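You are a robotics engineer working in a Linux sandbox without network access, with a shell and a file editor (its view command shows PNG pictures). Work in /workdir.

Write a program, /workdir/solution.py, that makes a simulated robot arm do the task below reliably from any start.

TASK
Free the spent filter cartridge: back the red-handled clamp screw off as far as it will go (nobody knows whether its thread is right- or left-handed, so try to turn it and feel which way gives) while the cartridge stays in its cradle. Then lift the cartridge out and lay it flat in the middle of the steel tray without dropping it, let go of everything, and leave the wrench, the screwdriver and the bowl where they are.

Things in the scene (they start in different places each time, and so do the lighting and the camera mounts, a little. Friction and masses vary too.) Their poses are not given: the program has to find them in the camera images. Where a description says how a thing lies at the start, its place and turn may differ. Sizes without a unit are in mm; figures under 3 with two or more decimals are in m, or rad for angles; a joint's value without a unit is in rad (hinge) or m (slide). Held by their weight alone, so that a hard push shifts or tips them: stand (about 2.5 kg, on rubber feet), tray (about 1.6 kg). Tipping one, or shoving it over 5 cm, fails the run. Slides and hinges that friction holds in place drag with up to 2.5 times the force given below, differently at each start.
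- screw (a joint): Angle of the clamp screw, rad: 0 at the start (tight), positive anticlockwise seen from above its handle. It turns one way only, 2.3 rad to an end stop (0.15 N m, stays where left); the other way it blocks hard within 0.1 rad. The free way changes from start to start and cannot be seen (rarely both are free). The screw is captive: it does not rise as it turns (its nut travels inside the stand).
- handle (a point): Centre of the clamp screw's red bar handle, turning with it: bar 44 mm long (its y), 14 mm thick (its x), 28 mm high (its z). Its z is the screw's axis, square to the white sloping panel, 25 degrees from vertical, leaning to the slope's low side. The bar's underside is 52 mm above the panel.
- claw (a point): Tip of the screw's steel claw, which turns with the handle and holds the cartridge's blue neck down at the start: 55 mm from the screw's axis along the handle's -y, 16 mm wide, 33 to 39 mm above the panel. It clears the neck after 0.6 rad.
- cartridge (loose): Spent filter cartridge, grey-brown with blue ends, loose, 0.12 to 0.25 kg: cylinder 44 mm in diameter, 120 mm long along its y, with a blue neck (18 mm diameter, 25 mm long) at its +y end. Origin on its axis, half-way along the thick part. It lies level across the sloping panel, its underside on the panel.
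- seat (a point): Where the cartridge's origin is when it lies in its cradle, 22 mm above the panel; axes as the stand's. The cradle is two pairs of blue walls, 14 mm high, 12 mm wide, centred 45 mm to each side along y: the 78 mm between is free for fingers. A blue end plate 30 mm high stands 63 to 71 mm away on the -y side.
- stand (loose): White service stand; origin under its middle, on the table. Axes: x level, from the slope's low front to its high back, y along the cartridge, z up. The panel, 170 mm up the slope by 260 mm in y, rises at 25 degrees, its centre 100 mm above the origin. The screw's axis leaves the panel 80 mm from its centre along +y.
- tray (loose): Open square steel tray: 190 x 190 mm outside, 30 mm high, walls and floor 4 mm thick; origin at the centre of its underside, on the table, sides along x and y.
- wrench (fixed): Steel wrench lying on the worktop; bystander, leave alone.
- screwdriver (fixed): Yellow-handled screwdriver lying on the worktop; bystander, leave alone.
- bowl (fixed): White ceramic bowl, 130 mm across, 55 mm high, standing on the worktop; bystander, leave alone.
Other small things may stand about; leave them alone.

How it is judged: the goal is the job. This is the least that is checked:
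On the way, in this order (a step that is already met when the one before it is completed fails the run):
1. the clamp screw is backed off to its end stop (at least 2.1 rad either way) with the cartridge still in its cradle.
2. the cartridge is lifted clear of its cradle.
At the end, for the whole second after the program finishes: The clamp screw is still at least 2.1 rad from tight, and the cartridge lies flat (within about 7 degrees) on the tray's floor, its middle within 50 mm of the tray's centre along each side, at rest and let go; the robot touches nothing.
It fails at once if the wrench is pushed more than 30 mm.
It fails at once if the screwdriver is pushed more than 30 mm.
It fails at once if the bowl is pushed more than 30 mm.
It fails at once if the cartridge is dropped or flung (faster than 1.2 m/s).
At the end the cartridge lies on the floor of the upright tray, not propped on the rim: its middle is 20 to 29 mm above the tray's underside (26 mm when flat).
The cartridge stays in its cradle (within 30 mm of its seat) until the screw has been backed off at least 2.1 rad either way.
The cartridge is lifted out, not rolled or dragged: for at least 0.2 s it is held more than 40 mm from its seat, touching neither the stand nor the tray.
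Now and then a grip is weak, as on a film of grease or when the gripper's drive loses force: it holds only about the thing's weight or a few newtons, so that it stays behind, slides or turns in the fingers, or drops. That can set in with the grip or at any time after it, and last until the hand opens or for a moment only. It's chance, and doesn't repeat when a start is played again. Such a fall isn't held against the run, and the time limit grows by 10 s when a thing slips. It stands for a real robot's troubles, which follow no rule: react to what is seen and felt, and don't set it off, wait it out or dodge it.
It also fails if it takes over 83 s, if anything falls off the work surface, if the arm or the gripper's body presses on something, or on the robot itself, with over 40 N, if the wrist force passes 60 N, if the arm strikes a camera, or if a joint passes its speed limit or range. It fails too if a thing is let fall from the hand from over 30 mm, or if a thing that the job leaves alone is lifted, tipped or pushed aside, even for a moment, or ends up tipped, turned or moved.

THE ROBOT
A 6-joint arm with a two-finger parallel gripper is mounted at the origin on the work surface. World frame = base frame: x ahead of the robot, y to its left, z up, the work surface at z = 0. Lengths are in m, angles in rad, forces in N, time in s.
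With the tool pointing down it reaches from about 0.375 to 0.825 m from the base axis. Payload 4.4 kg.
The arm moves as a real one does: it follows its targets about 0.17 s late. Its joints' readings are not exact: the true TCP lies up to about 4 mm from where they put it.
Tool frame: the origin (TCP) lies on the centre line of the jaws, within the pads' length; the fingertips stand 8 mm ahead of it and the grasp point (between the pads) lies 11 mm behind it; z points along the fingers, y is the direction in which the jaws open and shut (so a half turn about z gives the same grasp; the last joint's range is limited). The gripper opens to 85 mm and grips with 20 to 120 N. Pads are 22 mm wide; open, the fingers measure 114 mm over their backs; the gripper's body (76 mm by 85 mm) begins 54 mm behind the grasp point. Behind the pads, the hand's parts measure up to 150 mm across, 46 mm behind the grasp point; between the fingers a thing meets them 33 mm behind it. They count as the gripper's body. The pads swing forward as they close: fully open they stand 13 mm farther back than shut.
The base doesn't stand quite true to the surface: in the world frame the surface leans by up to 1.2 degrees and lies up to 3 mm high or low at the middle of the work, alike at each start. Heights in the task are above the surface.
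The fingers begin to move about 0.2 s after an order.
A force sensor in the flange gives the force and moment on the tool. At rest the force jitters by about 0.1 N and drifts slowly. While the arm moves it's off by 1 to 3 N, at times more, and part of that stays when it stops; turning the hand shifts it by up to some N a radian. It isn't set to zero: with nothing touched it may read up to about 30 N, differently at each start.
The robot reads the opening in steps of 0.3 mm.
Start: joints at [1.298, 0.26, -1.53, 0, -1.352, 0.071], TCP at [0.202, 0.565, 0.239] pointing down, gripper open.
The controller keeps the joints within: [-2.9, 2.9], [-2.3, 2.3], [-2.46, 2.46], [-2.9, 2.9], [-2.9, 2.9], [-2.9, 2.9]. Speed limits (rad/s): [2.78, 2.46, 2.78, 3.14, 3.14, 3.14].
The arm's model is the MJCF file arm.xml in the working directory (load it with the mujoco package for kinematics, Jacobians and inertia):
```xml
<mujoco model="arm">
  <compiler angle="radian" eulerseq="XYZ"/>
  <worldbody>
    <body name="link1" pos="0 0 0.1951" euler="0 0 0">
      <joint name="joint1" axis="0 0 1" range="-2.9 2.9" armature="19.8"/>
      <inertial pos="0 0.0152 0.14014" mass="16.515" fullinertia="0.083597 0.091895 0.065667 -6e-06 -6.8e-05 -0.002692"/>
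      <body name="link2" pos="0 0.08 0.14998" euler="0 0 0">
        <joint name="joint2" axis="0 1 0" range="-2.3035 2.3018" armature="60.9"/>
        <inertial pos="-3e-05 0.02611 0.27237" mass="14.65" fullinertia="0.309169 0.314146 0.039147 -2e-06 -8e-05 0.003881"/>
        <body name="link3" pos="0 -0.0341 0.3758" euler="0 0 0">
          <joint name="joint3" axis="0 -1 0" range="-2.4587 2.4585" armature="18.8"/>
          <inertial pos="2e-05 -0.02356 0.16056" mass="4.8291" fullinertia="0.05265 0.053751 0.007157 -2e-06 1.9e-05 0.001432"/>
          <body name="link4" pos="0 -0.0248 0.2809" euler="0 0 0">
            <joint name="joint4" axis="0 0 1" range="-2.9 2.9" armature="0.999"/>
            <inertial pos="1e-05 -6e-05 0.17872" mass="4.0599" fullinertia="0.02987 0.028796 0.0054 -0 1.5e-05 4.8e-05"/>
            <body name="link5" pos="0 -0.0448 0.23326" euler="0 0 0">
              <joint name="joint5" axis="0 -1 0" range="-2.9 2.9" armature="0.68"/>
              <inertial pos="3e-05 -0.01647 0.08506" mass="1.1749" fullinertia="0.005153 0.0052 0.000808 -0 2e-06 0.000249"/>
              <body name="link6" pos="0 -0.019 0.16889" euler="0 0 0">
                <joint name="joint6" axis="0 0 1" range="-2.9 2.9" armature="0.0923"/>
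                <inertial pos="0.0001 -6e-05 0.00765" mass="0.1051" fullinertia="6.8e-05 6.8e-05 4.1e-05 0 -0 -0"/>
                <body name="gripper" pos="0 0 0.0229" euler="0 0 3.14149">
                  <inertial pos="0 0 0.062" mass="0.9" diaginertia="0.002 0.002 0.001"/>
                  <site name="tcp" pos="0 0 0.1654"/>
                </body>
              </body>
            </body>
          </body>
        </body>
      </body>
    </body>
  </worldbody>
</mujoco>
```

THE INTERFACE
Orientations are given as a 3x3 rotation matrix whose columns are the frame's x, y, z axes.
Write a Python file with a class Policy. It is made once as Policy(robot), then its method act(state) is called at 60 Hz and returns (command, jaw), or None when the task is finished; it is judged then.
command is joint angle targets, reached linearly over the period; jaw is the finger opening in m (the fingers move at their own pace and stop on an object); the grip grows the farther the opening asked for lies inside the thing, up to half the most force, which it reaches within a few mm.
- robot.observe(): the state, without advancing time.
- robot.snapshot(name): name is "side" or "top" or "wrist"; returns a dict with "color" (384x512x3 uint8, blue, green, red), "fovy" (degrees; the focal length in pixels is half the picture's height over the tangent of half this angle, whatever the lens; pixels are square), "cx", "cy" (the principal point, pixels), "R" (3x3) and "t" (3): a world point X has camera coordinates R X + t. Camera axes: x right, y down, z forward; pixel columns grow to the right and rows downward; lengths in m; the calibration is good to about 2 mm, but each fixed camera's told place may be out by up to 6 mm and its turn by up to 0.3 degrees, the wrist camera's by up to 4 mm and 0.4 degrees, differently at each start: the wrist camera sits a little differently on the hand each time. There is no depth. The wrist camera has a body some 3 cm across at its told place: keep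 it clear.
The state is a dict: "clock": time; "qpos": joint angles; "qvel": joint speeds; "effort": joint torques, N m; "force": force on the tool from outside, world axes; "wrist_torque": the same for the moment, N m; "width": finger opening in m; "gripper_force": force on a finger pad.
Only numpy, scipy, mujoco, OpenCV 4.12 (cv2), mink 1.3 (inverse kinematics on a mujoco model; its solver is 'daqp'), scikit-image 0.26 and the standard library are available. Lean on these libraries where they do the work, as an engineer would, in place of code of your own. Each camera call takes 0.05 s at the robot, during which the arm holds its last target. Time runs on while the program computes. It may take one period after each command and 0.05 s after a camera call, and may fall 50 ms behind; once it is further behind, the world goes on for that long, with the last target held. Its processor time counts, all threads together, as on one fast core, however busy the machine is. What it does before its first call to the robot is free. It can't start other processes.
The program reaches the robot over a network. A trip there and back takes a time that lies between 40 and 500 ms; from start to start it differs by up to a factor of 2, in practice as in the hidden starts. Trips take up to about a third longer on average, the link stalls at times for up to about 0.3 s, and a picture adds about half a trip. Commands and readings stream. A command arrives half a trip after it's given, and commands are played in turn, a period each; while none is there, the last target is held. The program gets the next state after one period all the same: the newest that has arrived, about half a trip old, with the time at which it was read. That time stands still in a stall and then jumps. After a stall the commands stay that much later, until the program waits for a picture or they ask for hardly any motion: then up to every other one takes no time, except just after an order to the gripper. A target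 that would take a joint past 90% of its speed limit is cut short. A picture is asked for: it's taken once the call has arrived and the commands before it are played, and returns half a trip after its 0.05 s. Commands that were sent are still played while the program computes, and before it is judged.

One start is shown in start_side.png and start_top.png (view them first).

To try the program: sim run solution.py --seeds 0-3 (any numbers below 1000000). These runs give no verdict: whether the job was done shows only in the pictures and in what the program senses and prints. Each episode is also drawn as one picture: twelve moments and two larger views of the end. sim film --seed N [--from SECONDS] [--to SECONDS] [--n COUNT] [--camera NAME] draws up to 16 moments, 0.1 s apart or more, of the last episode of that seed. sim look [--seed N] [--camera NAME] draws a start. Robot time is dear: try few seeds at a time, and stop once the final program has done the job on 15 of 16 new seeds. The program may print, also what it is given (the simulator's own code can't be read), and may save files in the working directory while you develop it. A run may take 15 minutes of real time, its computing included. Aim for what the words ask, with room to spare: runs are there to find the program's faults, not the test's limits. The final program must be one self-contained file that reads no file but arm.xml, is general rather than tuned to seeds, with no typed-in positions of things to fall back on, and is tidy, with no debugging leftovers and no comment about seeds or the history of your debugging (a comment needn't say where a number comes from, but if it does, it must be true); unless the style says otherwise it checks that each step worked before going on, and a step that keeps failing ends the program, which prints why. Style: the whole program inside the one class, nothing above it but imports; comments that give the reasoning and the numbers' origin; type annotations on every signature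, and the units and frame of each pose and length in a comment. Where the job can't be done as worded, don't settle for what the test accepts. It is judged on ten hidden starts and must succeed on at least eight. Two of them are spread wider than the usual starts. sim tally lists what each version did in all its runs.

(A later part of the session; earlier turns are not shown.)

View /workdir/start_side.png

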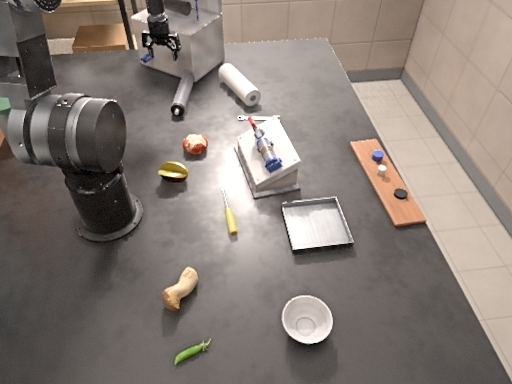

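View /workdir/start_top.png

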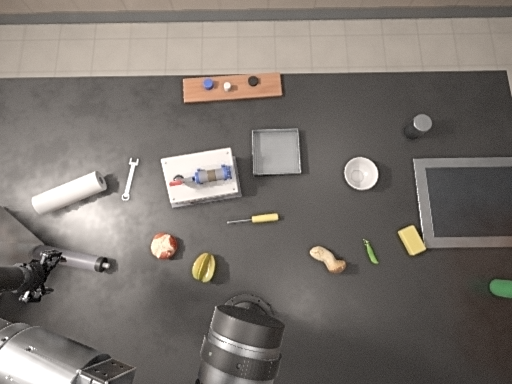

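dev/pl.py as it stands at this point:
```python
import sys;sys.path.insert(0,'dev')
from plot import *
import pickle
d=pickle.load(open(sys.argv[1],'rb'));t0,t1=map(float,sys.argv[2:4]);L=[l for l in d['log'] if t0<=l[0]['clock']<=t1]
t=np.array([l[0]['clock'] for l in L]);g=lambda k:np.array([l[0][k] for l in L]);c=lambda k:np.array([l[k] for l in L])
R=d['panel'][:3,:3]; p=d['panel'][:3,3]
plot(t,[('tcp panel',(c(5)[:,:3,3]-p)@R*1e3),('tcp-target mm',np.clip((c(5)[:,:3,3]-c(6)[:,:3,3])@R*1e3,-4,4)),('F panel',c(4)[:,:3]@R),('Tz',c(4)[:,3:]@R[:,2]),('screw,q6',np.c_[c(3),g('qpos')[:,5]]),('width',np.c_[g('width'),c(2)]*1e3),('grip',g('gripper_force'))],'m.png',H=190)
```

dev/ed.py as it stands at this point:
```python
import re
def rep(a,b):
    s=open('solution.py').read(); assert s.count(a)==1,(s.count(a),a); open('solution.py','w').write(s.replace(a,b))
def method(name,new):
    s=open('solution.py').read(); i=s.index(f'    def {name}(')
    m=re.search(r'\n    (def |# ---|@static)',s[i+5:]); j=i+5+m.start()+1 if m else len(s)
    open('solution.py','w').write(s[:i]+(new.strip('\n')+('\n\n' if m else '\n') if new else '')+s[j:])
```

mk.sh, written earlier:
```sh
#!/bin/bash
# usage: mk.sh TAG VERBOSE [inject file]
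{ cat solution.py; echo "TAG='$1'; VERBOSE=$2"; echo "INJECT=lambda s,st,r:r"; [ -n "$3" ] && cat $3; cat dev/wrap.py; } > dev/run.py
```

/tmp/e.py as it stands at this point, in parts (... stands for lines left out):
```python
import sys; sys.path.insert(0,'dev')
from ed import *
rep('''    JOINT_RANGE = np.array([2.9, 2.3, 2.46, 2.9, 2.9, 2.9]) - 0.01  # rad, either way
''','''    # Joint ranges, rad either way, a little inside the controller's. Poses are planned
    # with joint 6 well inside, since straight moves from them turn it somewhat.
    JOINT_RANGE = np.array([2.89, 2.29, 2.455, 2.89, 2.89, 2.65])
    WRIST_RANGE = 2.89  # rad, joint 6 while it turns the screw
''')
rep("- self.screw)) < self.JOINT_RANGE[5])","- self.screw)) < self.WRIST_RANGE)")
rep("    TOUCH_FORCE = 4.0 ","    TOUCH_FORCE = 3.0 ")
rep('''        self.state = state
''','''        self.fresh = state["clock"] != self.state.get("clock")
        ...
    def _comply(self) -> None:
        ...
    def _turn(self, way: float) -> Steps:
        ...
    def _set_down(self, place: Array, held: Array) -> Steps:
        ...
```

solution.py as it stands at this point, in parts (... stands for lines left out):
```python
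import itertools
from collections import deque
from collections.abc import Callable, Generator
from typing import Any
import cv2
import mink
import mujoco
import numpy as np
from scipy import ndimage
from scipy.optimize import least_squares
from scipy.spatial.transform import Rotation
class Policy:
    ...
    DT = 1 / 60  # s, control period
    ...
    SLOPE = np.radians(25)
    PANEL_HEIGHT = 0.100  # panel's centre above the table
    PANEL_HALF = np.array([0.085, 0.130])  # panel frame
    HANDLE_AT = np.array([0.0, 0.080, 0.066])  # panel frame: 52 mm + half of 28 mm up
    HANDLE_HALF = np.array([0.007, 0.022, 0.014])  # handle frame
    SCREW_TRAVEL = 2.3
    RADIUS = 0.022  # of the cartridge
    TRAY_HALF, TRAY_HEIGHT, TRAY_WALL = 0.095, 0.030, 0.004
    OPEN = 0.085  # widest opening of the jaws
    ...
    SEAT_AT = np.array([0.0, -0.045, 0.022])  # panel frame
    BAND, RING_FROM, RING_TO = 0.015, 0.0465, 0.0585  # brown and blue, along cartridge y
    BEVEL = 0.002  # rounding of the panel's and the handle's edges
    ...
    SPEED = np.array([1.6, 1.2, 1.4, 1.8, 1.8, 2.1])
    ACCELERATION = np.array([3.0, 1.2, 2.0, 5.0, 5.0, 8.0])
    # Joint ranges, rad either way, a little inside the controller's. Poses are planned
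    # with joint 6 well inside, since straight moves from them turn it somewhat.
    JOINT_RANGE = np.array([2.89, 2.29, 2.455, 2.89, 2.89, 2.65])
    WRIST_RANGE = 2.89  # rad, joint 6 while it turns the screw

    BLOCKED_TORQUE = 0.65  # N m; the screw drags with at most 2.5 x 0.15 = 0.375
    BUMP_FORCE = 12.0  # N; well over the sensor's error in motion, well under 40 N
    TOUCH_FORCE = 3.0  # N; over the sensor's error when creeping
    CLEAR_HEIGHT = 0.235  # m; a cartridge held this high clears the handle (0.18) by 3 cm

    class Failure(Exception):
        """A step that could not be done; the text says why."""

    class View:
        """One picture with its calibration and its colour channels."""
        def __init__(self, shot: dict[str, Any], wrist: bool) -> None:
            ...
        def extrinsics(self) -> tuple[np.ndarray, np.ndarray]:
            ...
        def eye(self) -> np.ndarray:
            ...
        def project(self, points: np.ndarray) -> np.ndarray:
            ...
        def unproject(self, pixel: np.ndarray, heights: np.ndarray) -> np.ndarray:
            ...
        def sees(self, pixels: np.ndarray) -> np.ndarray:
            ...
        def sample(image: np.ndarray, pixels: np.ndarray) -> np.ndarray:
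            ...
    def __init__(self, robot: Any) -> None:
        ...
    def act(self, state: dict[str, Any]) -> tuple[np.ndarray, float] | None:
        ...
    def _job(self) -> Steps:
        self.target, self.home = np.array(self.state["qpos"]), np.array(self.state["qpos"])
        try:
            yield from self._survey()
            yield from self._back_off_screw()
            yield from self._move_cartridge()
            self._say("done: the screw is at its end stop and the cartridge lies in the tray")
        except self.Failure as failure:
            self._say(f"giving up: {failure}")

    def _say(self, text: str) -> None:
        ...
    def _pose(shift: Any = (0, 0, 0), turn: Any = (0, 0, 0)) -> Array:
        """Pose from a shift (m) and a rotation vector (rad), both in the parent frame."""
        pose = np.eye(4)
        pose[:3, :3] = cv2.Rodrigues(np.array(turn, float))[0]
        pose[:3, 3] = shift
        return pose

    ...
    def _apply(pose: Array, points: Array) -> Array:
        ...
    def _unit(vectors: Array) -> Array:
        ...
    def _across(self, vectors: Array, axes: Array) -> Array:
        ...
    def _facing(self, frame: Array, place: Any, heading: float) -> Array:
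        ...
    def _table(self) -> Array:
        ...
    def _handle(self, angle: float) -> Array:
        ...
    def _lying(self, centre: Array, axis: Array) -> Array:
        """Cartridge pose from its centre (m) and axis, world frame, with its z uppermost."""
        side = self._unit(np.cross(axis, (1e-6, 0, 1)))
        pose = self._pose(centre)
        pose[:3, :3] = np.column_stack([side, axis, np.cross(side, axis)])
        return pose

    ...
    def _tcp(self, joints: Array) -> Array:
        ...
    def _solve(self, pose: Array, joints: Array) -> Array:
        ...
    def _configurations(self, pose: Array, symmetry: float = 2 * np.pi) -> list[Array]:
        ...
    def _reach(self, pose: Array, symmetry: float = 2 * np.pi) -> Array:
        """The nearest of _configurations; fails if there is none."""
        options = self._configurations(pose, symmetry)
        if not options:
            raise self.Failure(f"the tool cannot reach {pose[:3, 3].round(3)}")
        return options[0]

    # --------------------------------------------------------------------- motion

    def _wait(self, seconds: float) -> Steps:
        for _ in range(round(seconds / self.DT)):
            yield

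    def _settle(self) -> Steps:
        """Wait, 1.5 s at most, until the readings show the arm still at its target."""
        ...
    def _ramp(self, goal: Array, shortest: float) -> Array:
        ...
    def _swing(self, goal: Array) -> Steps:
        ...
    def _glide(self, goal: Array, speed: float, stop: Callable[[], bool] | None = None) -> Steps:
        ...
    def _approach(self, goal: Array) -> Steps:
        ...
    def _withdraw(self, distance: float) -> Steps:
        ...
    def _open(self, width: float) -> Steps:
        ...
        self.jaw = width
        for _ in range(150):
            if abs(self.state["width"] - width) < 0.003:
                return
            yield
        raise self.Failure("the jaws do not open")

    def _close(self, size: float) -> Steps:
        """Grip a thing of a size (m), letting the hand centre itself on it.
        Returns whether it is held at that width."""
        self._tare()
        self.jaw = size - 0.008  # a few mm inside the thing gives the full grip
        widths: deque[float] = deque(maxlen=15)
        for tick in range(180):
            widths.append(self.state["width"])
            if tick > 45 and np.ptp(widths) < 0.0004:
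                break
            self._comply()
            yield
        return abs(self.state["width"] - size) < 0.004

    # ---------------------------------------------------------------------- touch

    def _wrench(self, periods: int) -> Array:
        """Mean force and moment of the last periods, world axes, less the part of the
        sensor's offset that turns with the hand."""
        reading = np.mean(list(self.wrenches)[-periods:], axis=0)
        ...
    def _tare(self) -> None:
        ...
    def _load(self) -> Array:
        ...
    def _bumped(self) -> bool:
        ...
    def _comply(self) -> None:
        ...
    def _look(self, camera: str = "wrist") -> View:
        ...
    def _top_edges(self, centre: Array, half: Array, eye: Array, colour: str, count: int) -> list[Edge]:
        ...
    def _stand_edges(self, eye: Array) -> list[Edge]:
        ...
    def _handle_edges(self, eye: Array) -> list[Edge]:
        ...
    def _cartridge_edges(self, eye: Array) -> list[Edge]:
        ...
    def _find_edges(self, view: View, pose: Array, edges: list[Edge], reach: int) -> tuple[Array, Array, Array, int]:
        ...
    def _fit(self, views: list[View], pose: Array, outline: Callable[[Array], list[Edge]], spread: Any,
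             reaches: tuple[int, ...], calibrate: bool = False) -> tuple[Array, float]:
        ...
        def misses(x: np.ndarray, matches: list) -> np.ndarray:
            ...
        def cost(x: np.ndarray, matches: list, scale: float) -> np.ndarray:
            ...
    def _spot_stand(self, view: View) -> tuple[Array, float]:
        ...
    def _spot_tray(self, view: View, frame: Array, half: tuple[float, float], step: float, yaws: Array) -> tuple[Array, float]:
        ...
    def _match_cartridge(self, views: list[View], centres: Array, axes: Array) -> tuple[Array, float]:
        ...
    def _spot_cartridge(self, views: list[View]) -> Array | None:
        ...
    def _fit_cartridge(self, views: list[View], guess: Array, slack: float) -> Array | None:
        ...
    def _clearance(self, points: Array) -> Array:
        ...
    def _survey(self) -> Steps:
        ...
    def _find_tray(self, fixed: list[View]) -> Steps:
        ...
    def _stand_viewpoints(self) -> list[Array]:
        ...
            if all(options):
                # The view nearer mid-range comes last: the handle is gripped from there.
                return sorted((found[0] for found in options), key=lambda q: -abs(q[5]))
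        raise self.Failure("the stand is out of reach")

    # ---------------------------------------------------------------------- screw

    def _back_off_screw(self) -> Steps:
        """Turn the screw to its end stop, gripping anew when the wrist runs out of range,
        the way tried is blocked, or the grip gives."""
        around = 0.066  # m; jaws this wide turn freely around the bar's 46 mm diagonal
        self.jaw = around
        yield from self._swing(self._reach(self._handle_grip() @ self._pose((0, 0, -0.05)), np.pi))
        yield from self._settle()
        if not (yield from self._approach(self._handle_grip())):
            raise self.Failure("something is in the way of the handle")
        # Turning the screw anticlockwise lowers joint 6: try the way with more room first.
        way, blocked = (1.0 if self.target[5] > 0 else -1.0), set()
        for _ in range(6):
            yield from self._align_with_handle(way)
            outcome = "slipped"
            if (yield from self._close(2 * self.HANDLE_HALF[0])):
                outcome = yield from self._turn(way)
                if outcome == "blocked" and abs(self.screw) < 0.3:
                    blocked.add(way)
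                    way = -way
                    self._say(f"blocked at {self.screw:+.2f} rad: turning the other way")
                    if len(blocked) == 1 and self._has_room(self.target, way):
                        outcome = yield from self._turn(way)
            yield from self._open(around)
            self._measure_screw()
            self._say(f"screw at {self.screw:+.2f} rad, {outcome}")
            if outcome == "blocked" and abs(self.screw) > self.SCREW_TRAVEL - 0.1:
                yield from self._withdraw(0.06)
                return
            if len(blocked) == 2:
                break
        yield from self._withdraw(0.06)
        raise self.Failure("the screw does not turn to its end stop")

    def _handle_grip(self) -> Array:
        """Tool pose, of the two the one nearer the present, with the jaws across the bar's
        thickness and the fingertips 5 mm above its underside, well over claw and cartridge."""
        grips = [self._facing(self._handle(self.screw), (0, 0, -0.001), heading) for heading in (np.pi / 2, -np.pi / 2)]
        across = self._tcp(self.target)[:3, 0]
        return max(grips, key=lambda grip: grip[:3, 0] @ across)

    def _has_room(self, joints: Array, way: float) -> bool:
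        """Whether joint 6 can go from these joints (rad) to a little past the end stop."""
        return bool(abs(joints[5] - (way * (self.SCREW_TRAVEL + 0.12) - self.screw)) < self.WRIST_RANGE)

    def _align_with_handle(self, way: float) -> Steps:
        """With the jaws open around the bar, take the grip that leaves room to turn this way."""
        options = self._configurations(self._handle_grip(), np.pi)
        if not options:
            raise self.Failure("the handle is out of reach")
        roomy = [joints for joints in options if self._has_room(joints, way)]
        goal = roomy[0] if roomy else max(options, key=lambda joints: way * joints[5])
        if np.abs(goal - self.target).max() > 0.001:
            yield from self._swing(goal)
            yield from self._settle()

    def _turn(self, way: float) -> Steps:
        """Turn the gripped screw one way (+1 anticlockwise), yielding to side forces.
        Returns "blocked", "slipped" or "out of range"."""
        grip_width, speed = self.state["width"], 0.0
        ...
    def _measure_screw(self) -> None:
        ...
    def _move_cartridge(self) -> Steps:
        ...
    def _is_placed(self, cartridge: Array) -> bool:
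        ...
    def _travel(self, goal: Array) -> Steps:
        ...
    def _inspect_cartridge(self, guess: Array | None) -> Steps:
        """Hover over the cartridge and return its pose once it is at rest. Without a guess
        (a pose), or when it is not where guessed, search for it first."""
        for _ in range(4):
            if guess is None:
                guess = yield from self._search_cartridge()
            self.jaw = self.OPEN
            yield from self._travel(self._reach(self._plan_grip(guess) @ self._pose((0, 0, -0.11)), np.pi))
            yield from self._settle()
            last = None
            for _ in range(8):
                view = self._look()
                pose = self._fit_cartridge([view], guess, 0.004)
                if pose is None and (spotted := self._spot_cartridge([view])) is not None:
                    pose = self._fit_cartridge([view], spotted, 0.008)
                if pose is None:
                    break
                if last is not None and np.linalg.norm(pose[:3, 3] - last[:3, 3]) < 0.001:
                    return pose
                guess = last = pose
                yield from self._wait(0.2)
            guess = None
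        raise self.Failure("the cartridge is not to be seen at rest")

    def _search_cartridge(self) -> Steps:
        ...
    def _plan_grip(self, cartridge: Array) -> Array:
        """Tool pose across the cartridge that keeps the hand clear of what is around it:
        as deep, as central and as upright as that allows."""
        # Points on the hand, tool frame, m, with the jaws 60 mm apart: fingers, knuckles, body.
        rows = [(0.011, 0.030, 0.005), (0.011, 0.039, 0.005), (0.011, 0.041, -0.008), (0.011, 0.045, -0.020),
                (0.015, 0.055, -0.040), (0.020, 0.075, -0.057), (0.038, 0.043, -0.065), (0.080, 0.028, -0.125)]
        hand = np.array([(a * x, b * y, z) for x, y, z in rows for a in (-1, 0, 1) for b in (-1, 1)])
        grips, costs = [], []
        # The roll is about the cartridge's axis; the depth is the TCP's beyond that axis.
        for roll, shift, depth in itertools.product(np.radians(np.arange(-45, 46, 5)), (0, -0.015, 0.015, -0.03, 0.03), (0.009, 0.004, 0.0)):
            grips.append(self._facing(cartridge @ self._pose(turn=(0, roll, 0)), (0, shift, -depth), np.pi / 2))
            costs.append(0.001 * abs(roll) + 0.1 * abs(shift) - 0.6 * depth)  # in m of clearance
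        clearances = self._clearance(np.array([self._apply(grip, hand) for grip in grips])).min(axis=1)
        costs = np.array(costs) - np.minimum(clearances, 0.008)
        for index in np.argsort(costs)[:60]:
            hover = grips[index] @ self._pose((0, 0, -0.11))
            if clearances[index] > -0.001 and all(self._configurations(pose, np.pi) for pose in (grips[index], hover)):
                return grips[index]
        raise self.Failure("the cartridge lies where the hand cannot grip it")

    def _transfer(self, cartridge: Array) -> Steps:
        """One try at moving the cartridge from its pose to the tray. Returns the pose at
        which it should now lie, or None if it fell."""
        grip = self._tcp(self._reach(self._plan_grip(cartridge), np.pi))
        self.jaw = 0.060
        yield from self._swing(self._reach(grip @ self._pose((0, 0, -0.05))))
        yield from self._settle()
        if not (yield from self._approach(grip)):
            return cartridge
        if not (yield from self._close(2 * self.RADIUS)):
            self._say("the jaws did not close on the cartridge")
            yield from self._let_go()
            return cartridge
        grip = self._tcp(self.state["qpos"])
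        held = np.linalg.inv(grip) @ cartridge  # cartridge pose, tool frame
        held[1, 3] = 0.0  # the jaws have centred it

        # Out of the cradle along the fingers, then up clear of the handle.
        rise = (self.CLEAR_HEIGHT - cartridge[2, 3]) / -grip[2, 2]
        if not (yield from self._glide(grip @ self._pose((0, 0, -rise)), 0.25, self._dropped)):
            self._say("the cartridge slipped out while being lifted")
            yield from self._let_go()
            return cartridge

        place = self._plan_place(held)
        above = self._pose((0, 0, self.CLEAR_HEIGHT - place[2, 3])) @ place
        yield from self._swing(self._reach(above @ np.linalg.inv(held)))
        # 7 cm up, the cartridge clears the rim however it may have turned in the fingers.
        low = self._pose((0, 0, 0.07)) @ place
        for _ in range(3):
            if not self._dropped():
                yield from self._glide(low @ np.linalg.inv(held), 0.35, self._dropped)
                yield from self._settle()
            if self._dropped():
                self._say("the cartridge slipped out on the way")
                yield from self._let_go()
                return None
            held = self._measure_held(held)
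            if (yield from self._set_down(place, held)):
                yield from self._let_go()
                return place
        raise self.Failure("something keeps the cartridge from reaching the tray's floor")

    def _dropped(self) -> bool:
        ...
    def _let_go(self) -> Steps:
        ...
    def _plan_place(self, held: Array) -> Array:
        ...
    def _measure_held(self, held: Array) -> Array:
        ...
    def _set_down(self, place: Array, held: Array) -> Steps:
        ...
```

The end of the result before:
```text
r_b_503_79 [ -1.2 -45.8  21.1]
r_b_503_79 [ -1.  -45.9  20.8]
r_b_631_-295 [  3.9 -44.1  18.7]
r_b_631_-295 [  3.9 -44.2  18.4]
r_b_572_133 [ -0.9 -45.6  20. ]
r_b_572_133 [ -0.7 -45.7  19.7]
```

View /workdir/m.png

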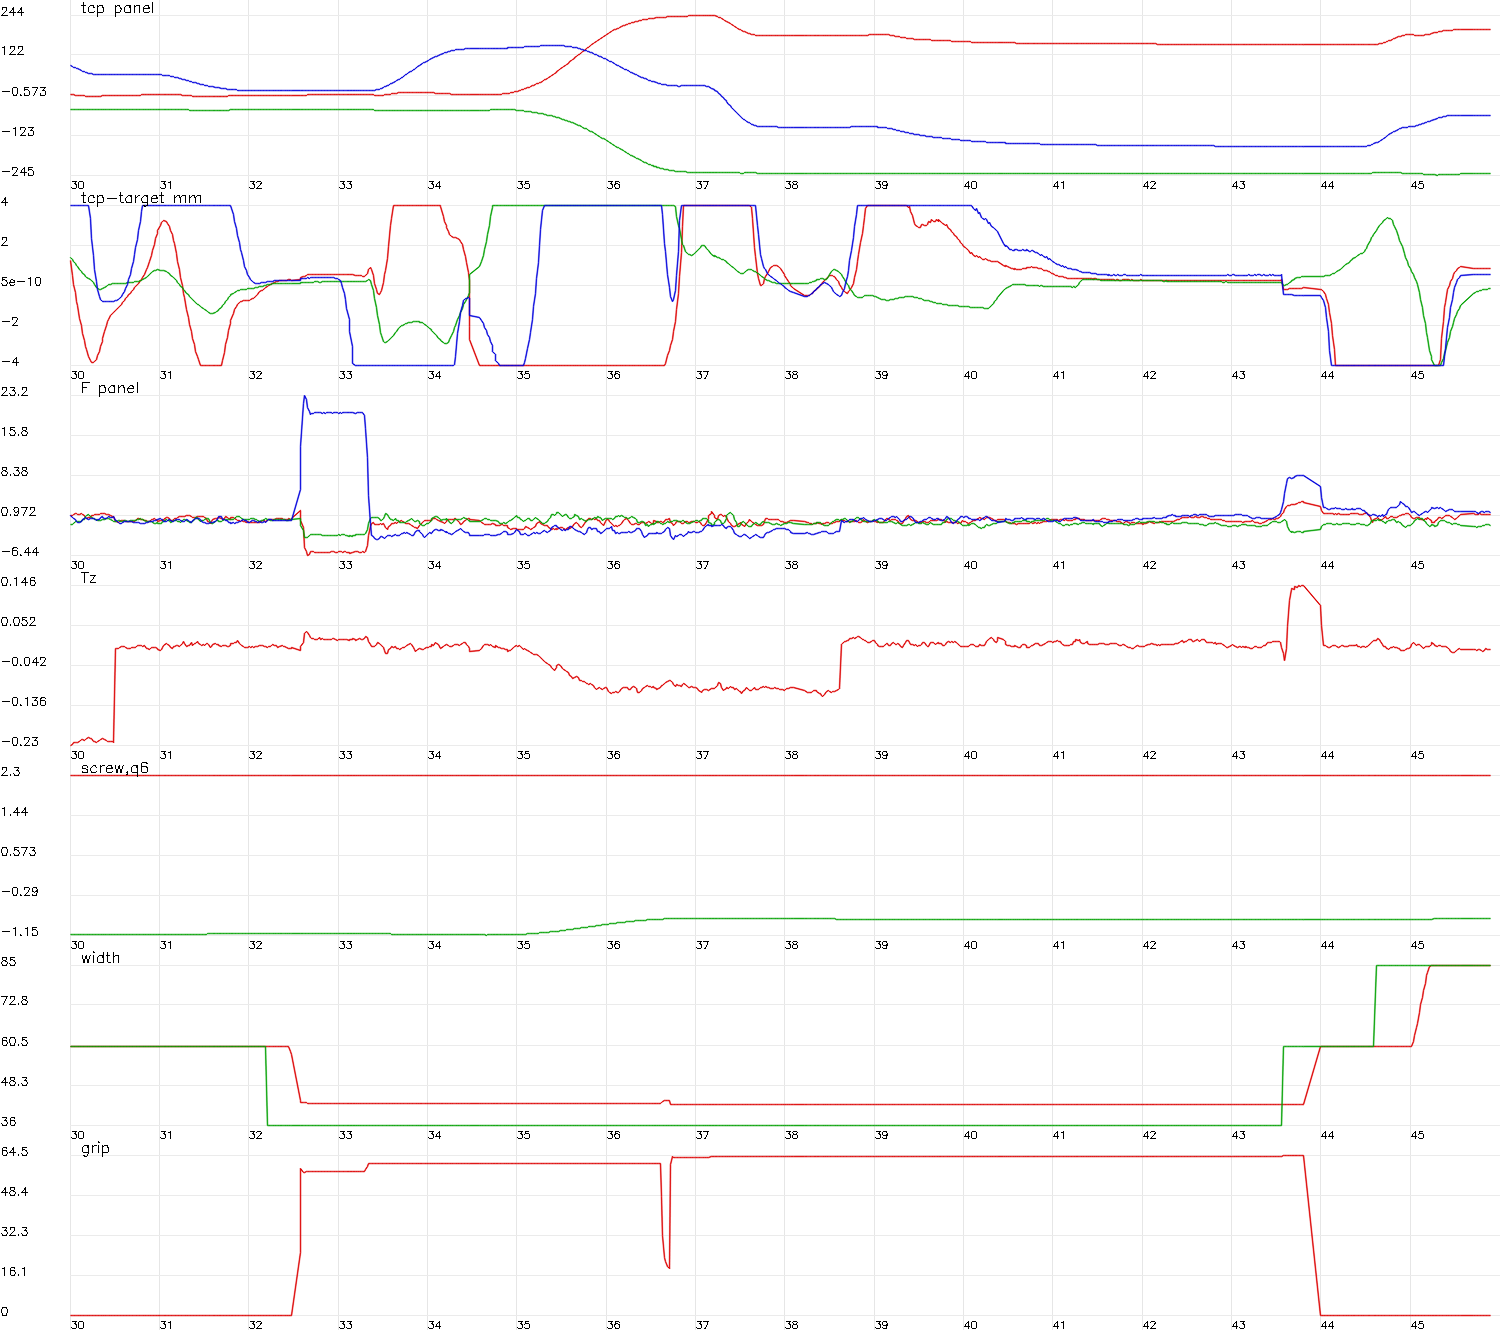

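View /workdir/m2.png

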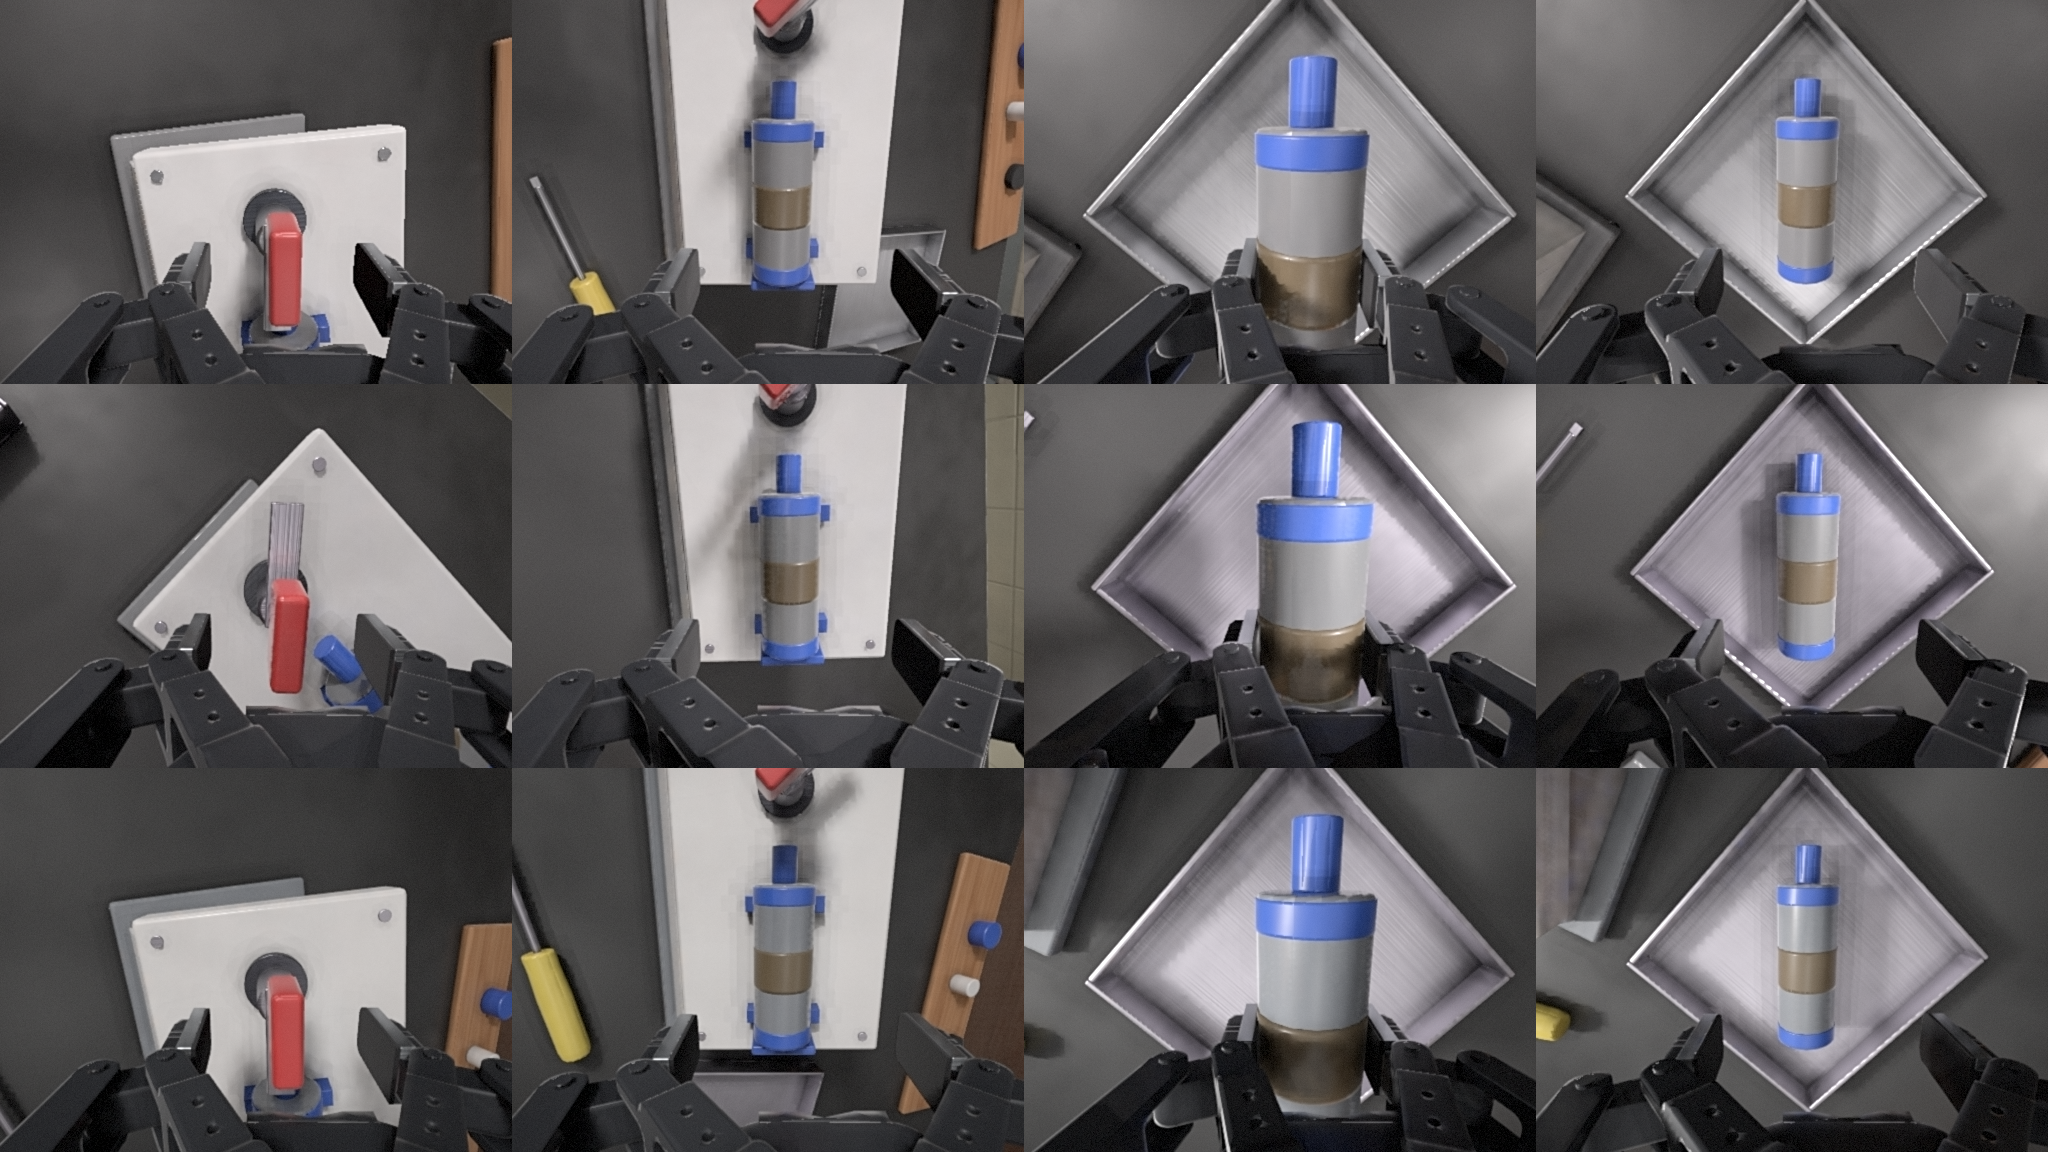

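```bash
cd /workdir; python dev/pl.py data/r_b_631_-295.pkl 9 28; cat > dev/shift.py <<'E'
import sys,glob,pickle; sys.path.insert(0,'.')
from solution import *
np.set_printoptions(precision=1,suppress=True,linewidth=170)
for f in sorted(glob.glob(sys.argv[1])):
    d=pickle.load(open(f,'rb')); I=np.linalg.inv(d['panel'])
    print(f,'mount',d['mount']*1e3,'up',(d['panel']@Policy._pose(turn=(0,Policy.SLOPE,0)))[:2,2]*1e3,'handle',[(I@n[2])[:3,3]*1e3 for n in d['notes'] if 'handle' in n[1]][::3],'cart',[(I@n[2])[:3,3]*1e3 for n in d['notes'] if 'cartr' in n[1]][1])
E
python dev/shift.py 'data/r_[ab]*' | sed 's/array//g'
```

View /workdir/m.png

```text
data/r_a_596_61.pkl mount [ 0.6  2.1  1.2 -0.5 -1.8 -0.6] up [ -6.5 -10.1] handle [([-0.4, 80.1, 66.3])] cart [ -2.1 -43.6  20.5]
data/r_a_624_-105.pkl mount [-2.6  1.1  0.5 -3.3 -2.3  0.4] up [ -9.3 -15.6] handle [([-0. , 80.4, 65.8])] cart [ -0.8 -44.5  21.7]
data/r_b_503_79.pkl mount [-0.3  1.7  0.7 -3.2  3.2  1. ] up [ -6.8 -16.1] handle [([-0.3, 79.1, 66.7]), ([-0.7, 79.6, 66.6])] cart [ -1.  -45.9  20.8]
data/r_b_572_133.pkl mount [ 0.3  0.2  0.4 -1.4  1.1  0.2] up [ -5.5 -10. ] handle [([ 0.6, 79.5, 66.4]), ([ 0.8, 79.4, 66. ])] cart [ -0.7 -45.7  19.7]
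data/r_b_581_165.pkl mount [-0.5 -1.1 -0.3 -2.7 -0.2  0.1] up [-7.5 -8.2] handle [([ 0.5, 79.2, 66.6]), ([ 0.6, 80.3, 66.4])] cart [ -2.  -45.7  20.7]
data/r_b_596_-151.pkl mount [-1.5 -0.2  0.4 -3.3  0.7  0.5] up [-8.1 -8.9] handle [([ 0.4, 79.3, 66.6]), ([ 0.4, 79.3, 66.5]), ([ 0.7, 79.9, 65.8])] cart [ -1.4 -45.5  19.9]
data/r_b_631_-295.pkl mount [ 0.1 -2.9 -1.  -0.8  1.7  0.3] up [ -8.  -14.7] handle [([ 0.8, 80. , 65.7])] cart [  3.9 -44.2  18.4]
data/r_b_632_-202.pkl mount [-0.4 -1.1 -0.1 -3.7 -0.9 -0.2] up [-10.2 -14.6] handle [([ 0.3, 79.3, 66.6]), ([ 0.1, 79.5, 66.3])] cart [ -0.6 -45.8  20.9]
```

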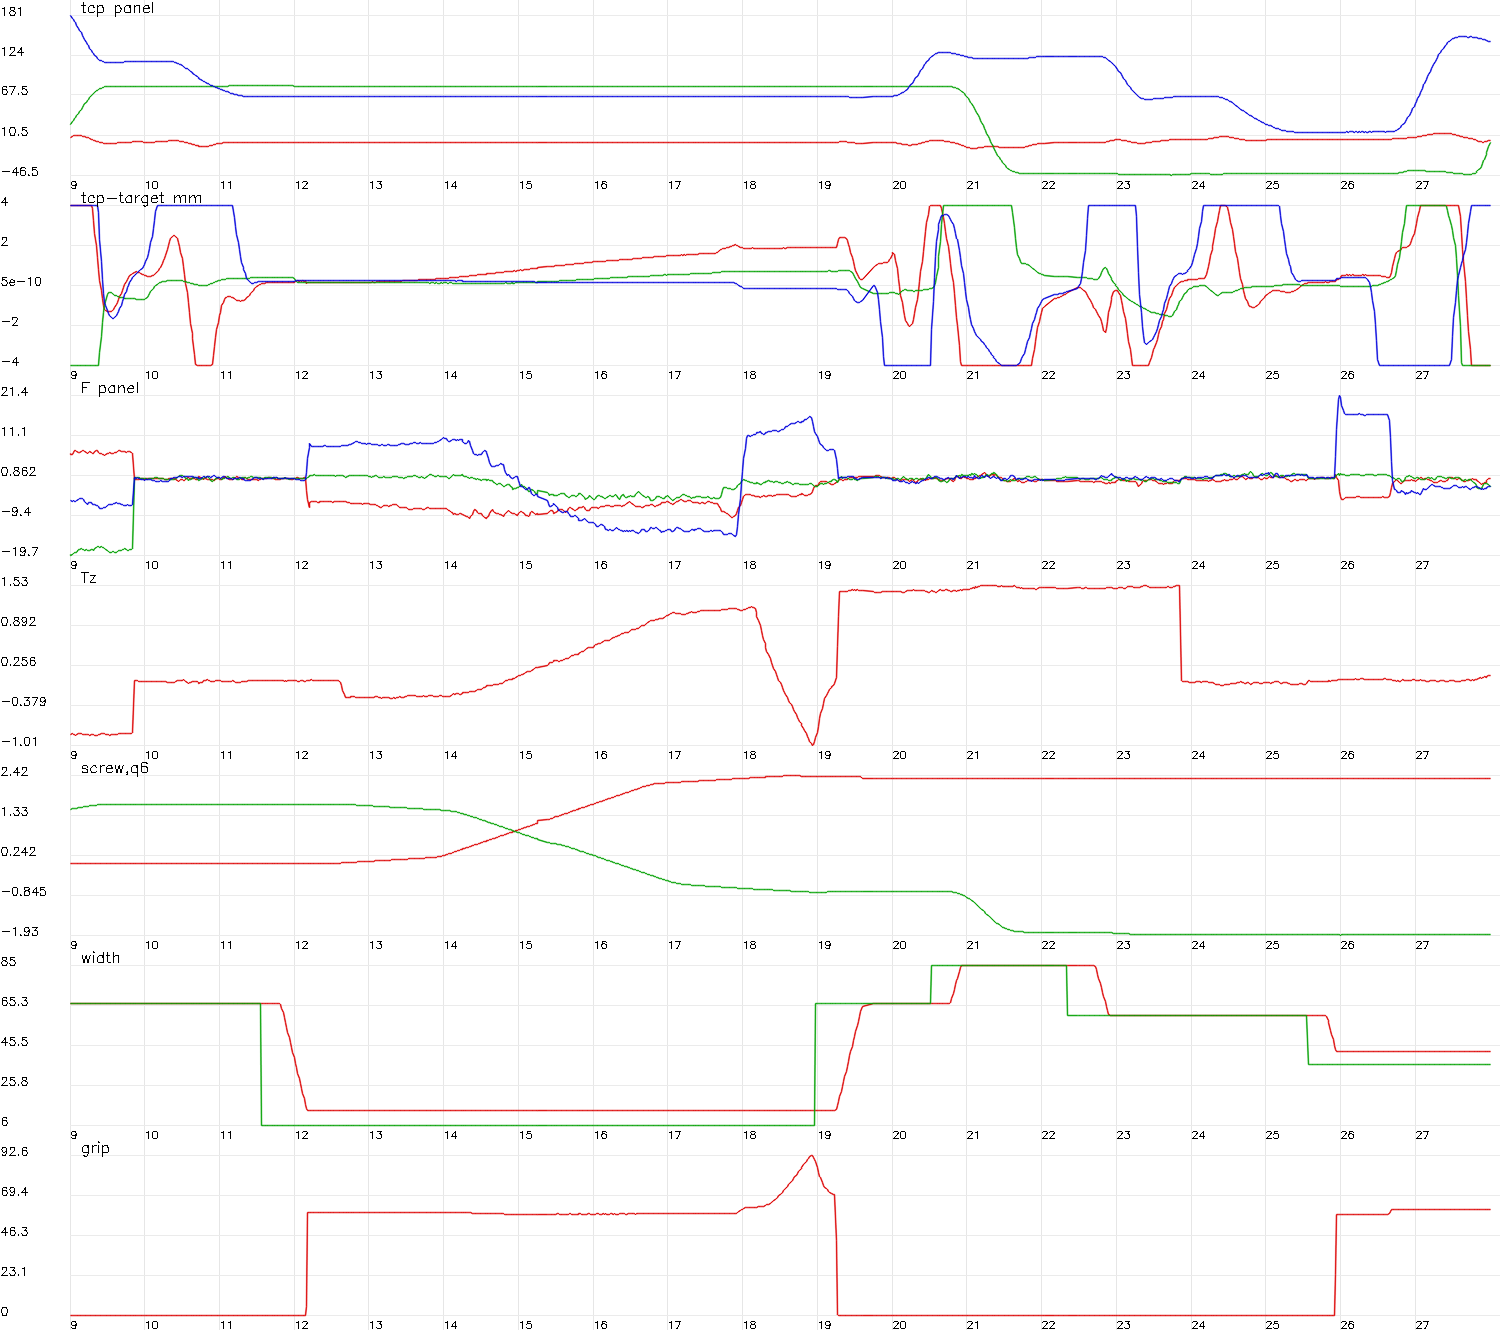

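```bash
cd /workdir; cat > /tmp/e.py <<'E'
import sys; sys.path.insert(0,'dev')
from ed import *
rep("2.89, 2.29, 2.455,","2.89, 2.29, 2.445,")
rep('''    BLOCKED_TORQUE = 0.65  # N m; the screw drags with at most 2.5 x 0.15 = 0.375
''','''    BLOCKED_TORQUE = 0.65  # N m; the screw drags with at most 2.5 x 0.15 = 0.375
    TORQUE_DRIFT = 1.0  # N m per rad that the hand turns; up to 0.7 was measured
''')
method('_turn','''
    def _turn(self, way: float, gripped_at: float) -> Steps:
        """Turn the screw, gripped at the given angle (rad), one way (+1 anticlockwise),
        yielding to side forces. Returns "blocked", "slipped" or "out of range"."""
        grip_width, speed = self.state["width"], 0.0
        recent: deque[tuple[float, float]] = deque(maxlen=36)  # torque against the turn (N m), angle (rad)
        outcome = "out of range"
        while -way * self.target[5] < self.WRIST_RANGE and way * self.screw < self.SCREW_TRAVEL + 0.3:
            # The sensor's zero drifts as the hand turns, so a stop is a sudden rise in torque.
            # Just after gripping the zero still holds, and there the drag itself comes as a rise.
            torque = -way * self._load()[3:] @ self.panel[:3, 2]
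            recent.append((torque, self.screw))
            limit = min(recent)[0] + 0.3 + self.TORQUE_DRIFT * abs(self.screw - recent[0][1])
            if abs(self.screw - gripped_at) < 0.2:
                limit = max(limit, self.BLOCKED_TORQUE)
            if torque > limit:
                outcome = "blocked"
                break
            if abs(self.state["width"] - grip_width) > 0.004 or np.linalg.norm(self._load()[:3]) > 40:
                outcome = "slipped"  # the bar prises a weak grip open, or the hand binds
                break
            # Creep wherever a stop may come, since the arm runs on for about 0.3 s.
            between_stops = 0.17 < way * self.screw < self.SCREW_TRAVEL - 0.2
            if self.fresh or between_stops:
                speed += np.clip((0.7 if between_stops else 0.12) - speed, -2.5 * self.DT, 2.5 * self.DT)
                self.screw += way * speed * self.DT
                self.target = self.target - np.eye(6)[5] * way * speed * self.DT
                self._comply()
            yield
        # Take back the lead of the target over the arm, which would wind up against a stop.
        lead = self.state["qpos"][5] - self.target[5]
        self.screw -= lead
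        self.target = self.target + np.eye(6)[5] * lead
        yield from self._wait(0.2)
        return outcome
''')
method('_back_off_screw','''
    def _back_off_screw(self) -> Steps:
        """Turn the screw to its end stop, gripping anew when the wrist runs out of range,
        the way tried is blocked, or the grip gives."""
        around = 0.066  # m; jaws this wide turn freely around the bar's 46 mm diagonal
        self.jaw = around
        grip = self._handle_grip()
        yield from self._swing(self._reach(grip @ self._pose((0, 0, -0.05)), np.pi))
        yield from self._settle()
        if not (yield from self._approach(self._tcp(self._reach(grip, np.pi)))):
            raise self.Failure("something is in the way of the handle")
        # Turning the screw anticlockwise lowers joint 6: try the way with more room first.
        way = 1.0 if self.target[5] > 0 else -1.0
        for _ in range(6):
            yield from self._align_with_handle(way)
            outcome, gripped_at = "slipped", self.screw
            if (yield from self._close(2 * self.HANDLE_HALF[0])):
                outcome = yield from self._turn(way, gripped_at)
                if outcome == "blocked" and abs(self.screw) < 0.25:  # the wrong way blocks within 0.1 rad
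                    way = -way
                    if self._has_room(self.target, way):
                        outcome = yield from self._turn(way, gripped_at)
            yield from self._open(around)
            self._measure_screw()
            self._say(f"screw at {self.screw:+.2f} rad, {outcome}")
            if outcome == "blocked" and abs(self.screw) > self.SCREW_TRAVEL - 0.1:
                yield from self._withdraw(0.06)
                return
        yield from self._withdraw(0.06)
        raise self.Failure("the screw does not turn to its end stop")
''')
method('_handle_grip','''
    def _handle_grip(self) -> Array:
        """Tool pose with the jaws across the bar's thickness and the fingertips 5 mm above
        its underside, well over claw and cartridge. On a stand so near that the elbow
        cannot fold enough, the hand stands a little more upright than the screw."""
        for lean in np.radians((0, 1, 2, 3, 4)):
            frame = self.panel @ self._pose(self.HANDLE_AT, (0, lean, 0))
            grip = self._facing(frame, (0, 0, -0.001), self.screw + np.pi / 2)
            if self._can_approach(grip, 0.06):
                return grip
        raise self.Failure("the handle is out of reach")
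''')
method('_align_with_handle','''
    def _align_with_handle(self, way: float) -> Steps:
        """With the jaws open around the bar, take the grip that leaves room to turn this way."""
        options = self._configurations(self._handle_grip(), np.pi)
        roomy = [joints for joints in options if self._has_room(joints, way)]
        goal = roomy[0] if roomy else max(options, key=lambda joints: way * joints[5])
        if np.abs(goal - self.target).max() > 0.001:
            yield from self._swing(goal)
            yield from self._settle()
''')
rep('''    # --------------------------------------------------------------------- motion
''','''    def _can_approach(self, pose: Array, distance: float) -> bool:
        """Whether the tool, or the tool turned by half a turn, can come to a pose along
        its fingers from a distance (m)."""
        return all(self._configurations(pose @ self._pose((0, 0, -back)), np.pi) for back in np.linspace(0, distance, 4))

    # --------------------------------------------------------------------- motion
''')
rep('''            hover = grips[index] @ self._pose((0, 0, -0.11))
            if clearances[index] > -0.001 and all(self._configurations(pose, np.pi) for pose in (grips[index], hover)):
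''','''            if clearances[index] > -0.001 and self._can_approach(grips[index], self.HOVER):
''')
rep("self._plan_grip(guess) @ self._pose((0, 0, -0.11))","self._plan_grip(guess) @ self._pose((0, 0, -self.HOVER))")
rep('''    CLEAR_HEIGHT =''','''    HOVER = 0.11  # m back from a grip, where the wrist camera sees the whole cartridge
    CLEAR_HEIGHT =''')
method('_close','''
    def _close(self, size: float) -> Steps:
        """Grip a thing of a size (m), letting the hand centre itself on it.
        Returns whether it is held at that width with over half the usual 60 N."""
        self._tare()
        self.jaw = size - 0.008  # a few mm inside the thing gives the full grip
        deadline, held = self.state["clock"] + 1.8, 0
        while self.state["clock"] < deadline and held < 15:
            if self.fresh:
                firm = abs(self.state["width"] - size) < 0.004 and self.state["gripper_force"] > 30
                held = held + 1 if firm else 0
                self._comply()
            yield
        return held > 0
''')
rep('''        # Out of the cradle along the fingers, then up clear of the handle.
        rise = (self.CLEAR_HEIGHT - cartridge[2, 3]) / -grip[2, 2]
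        if not (yield from self._glide(grip @ self._pose((0, 0, -rise)), 0.25, self._dropped)):
''','''        # Straight up: the cradle's walls end 8 mm below the cartridge's axis and let it pass.
        lifted = self._pose((0, 0, self.CLEAR_HEIGHT - cartridge[2, 3])) @ grip
        if not (yield from self._glide(lifted, 0.25, self._dropped)):
''')
rep('''            self._say("the jaws did not close on the cartridge")''','''            self._say("no firm grip on the cartridge")''')
rep('''                    return pose
                guess = last''','''                    # One picture tells distance least well: it cannot lie inside what holds it up.
                    sunk = np.clip(self.RADIUS - self._clearance(pose[:3, 3]), 0, 0.003)
                    return self._pose(sunk * self._unit(view.eye() - pose[:3, 3])) @ pose
                guess = last''')
E
python /tmp/e.py
cat > dev/inj.py <<'E'
_S={}
def INJECT(s,st,r):
    z=s._tcp(s.target)[:3,3]
    if abs(st['width']-.0425)<.002 and st['gripper_force']>30 and 'p0' not in _S and s.jaw>.03: _S['p0']=z.copy()
    if 'p0' in _S and 't' not in _S:
        d=z-_S['p0']; frac=np.linalg.norm(d[:2])/np.linalg.norm((s.tray[:3,3]-_S['p0'])[:2])
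        if (MODE<0 and d[2]>-MODE) or (MODE>0 and frac>MODE): _S['t']=st['clock']; print('   inject at',st['clock'])
    if 't' in _S and st['clock']<_S['t']+.3: return r[0],.050
    return r
E
for a in "8 -0.01" "9 -0.07" "10 0.4" "11 0.97"; do set -- $a; (cat dev/inj.py; echo "MODE=$2") > /tmp/inj.py; dev/mk.sh c 1 /tmp/inj.py; sim run dev/run.py --seeds $1 | grep -v -e 'fit _handle' -e ' tray \['; done
```

```text
seed 8: ran (54.29 s)
  peaks (forces smoothed over 0.04 s; joint_speed as a share of its limit): {'wrist_N': 32.89, 'joint_speed': 0.66}
  printed:
          fit _stand_edges share 0.70 [-1.5 -1.4  4.4] [ 0.003 -0.    -0.031] 
          fit _stand_edges share 0.94 [ 0.8  0.  -1.5] [-0.    -0.009  0.   ] [-1.9 -0.4  0.2 -4.7  2.2  1. ]
      8.6 s  stand at [0.537 0.099 0.002], tray at [ 0.524 -0.205 -0.002]
     14.7 s  screw at -0.08 rad, blocked
     26.4 s  screw at +2.30 rad, blocked
          fit _cartridge_edges share 0.79 [-1.  -0.8 -0.8] [ 0.004 -0.     0.006] 
          fit _cartridge_edges share 0.77 [ 0.3 -0.1 -0.2] [-0.001 -0.    -0.002] 
       inject at 33.6917
     34.4 s  the cartridge slipped out while being lifted
          fit _cartridge_edges share 0.71 [ 0.5 -1.8 -0.6] [ 0.001 -0.     0.006] 
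          fit _cartridge_edges share 0.71 [ 0.3 -0.2 -0.2] [-0.008 -0.    -0.002] 
          fit _cartridge_edges share 0.77 [-0.2 -0.9  0.3] [-0.     0.    -0.001] 
          held [-1.1 -0.  -8.9] [ 1.    -0.     0.001] touch at [-4.3  4.2 26.9] F [-0.3  0.9  2.5]
          fit _cartridge_edges share 0.92 [-0.   0.5 -0.8] [-0.003 -0.    -0.009] 
          fit _cartridge_edges share 0.92 [-0.  -0.  -0.2] [-0. -0. -0.] 
     52.8 s  done: the screw is at its end stop and the cartridge lies in the tray
        data/r_c_536_97.pkl
seed 8 drawn, picture: /workdir/pics/film_14_8.png
1 run
seed 9: ran (50.23 s, 0.29 s of it while the program computed)
  peaks (forces smoothed over 0.04 s; joint_speed as a share of its limit): {'wrist_N': 27.67, 'joint_speed': 0.66}
  printed:
          fit _stand_edges share 0.81 [-8.2 -3.1  2.3] [-0.    -0.001 -0.036] 
          fit _stand_edges share 0.94 [-0.  -0.3  0.2] [ 0.002 -0.008  0.002] [ 0.9 -0.9 -0.3 -0.3  1.5  0. ]
      8.1 s  stand at [ 0.517 -0.176 -0.001], tray at [0.634 0.22  0.006]
     18.5 s  screw at +2.30 rad, blocked
          fit _cartridge_edges share 0.79 [-1.  -1.3 -1. ] [-0.001 -0.     0.003] 
          fit _cartridge_edges share 0.80 [ 0.3 -0.2 -0.3] [-0.006  0.    -0.005] 
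       inject at 26.0167
     28.1 s  the cartridge slipped out on the way
     29.4 s  found the cartridge at [ 0.521 -0.217  0.127]
          fit _cartridge_edges share 0.56 [-5.6 -8.1 -6.5] [-0.062 -0.    -0.088] 
          fit _cartridge_edges share 0.82 [-2.8 -0.8 -3. ] [-0.059 -0.     0.055] 
          fit _cartridge_edges share 0.81 [-0.1 -0.  -0. ] [0. 0. 0.] 
          fit _cartridge_edges share 0.66 [ 0.1 -0.8  0.4] [ 0.014 -0.     0.007] 
          held [-0.6  0.  -9. ] [ 1.     0.    -0.016] touch at [ 4.4 -4.3 25. ] F [ 0.1 -0.7  3.3]
          fit _cartridge_edges share 0.87 [ 1.2  0.2 -1.7] [ 0.     0.    -0.001] 
          fit _cartridge_edges share 0.87 [-0.   0.   0.1] [ 0.002 -0.     0.   ] 
     48.6 s  done: the screw is at its end stop and the cartridge lies in the tray
        data/r_c_516_-178.pkl
seed 9 drawn, picture: /workdir/pics/film_15_9.png
1 run
seed 10: stopped at 12.72 s: the force at the wrist passed 60 N (12.72 s, 0.05 s of it while the program computed)
  peaks (forces smoothed over 0.04 s; joint_speed as a share of its limit): {'wrist_N': 62.56, 'joint_speed': 0.66}
  printed:
          fit _stand_edges share 0.32 [ -2.7 -10.    6.8] [ 0.003  0.004 -0.045] 
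          fit _stand_edges share 0.78 [-0.9  1.9 -8.1] [-0.003 -0.005  0.005] [ 2.6  2.7  2.1 -4.6  2.6 -0. ]
      8.6 s  stand at [ 0.558  0.062 -0.003], tray at [ 0.675 -0.218 -0.005]
seed 10 drawn, picture: /workdir/pics/film_16_10.png
1 run
seed 11: ran (38.13 s, 0.5 s of it while the program computed)
  peaks (forces smoothed over 0.04 s; joint_speed as a share of its limit): {'wrist_N': 40.18, 'joint_speed': 0.66}
  printed:
          fit _stand_edges share 0.35 [ 6.7 -6.7  1.5] [ 0.003 -0.001 -0.047] 
          fit _stand_edges share 0.95 [ 0.5  0.5 -3.3] [-0.01  -0.001  0.005] [ 0.6  2.2  1.1 -3.2  4.4  0.8]
      8.4 s  stand at [0.501 0.152 0.001], tray at [ 0.681 -0.215 -0.001]
     19.2 s  screw at -2.30 rad, slipped
     22.1 s  screw at -2.31 rad, blocked
          fit _cartridge_edges share 0.79 [-1.3 -0.3 -1.1] [-0.001 -0.     0.002] 
          fit _cartridge_edges share 0.80 [-0.1  0.   0.1] [ 0.001 -0.     0.001] 
       inject at 31.95
     33.1 s  the cartridge slipped out on the way
     34.4 s  found the cartridge at [ 0.672 -0.242  0.032]
          fit _cartridge_edges share 0.92 [ 1.9 -5.8 -9.6] [-0.124 -0.    -0.021] 
          fit _cartridge_edges share 0.92 [ 0.  -0.3 -0.9] [-0.013  0.    -0.001] 
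     36.6 s  done: the screw is at its end stop and the cartridge lies in the tray
        data/r_c_500_151.pkl
seed 11 drawn, picture: /workdir/pics/film_17_11.png
1 run
```

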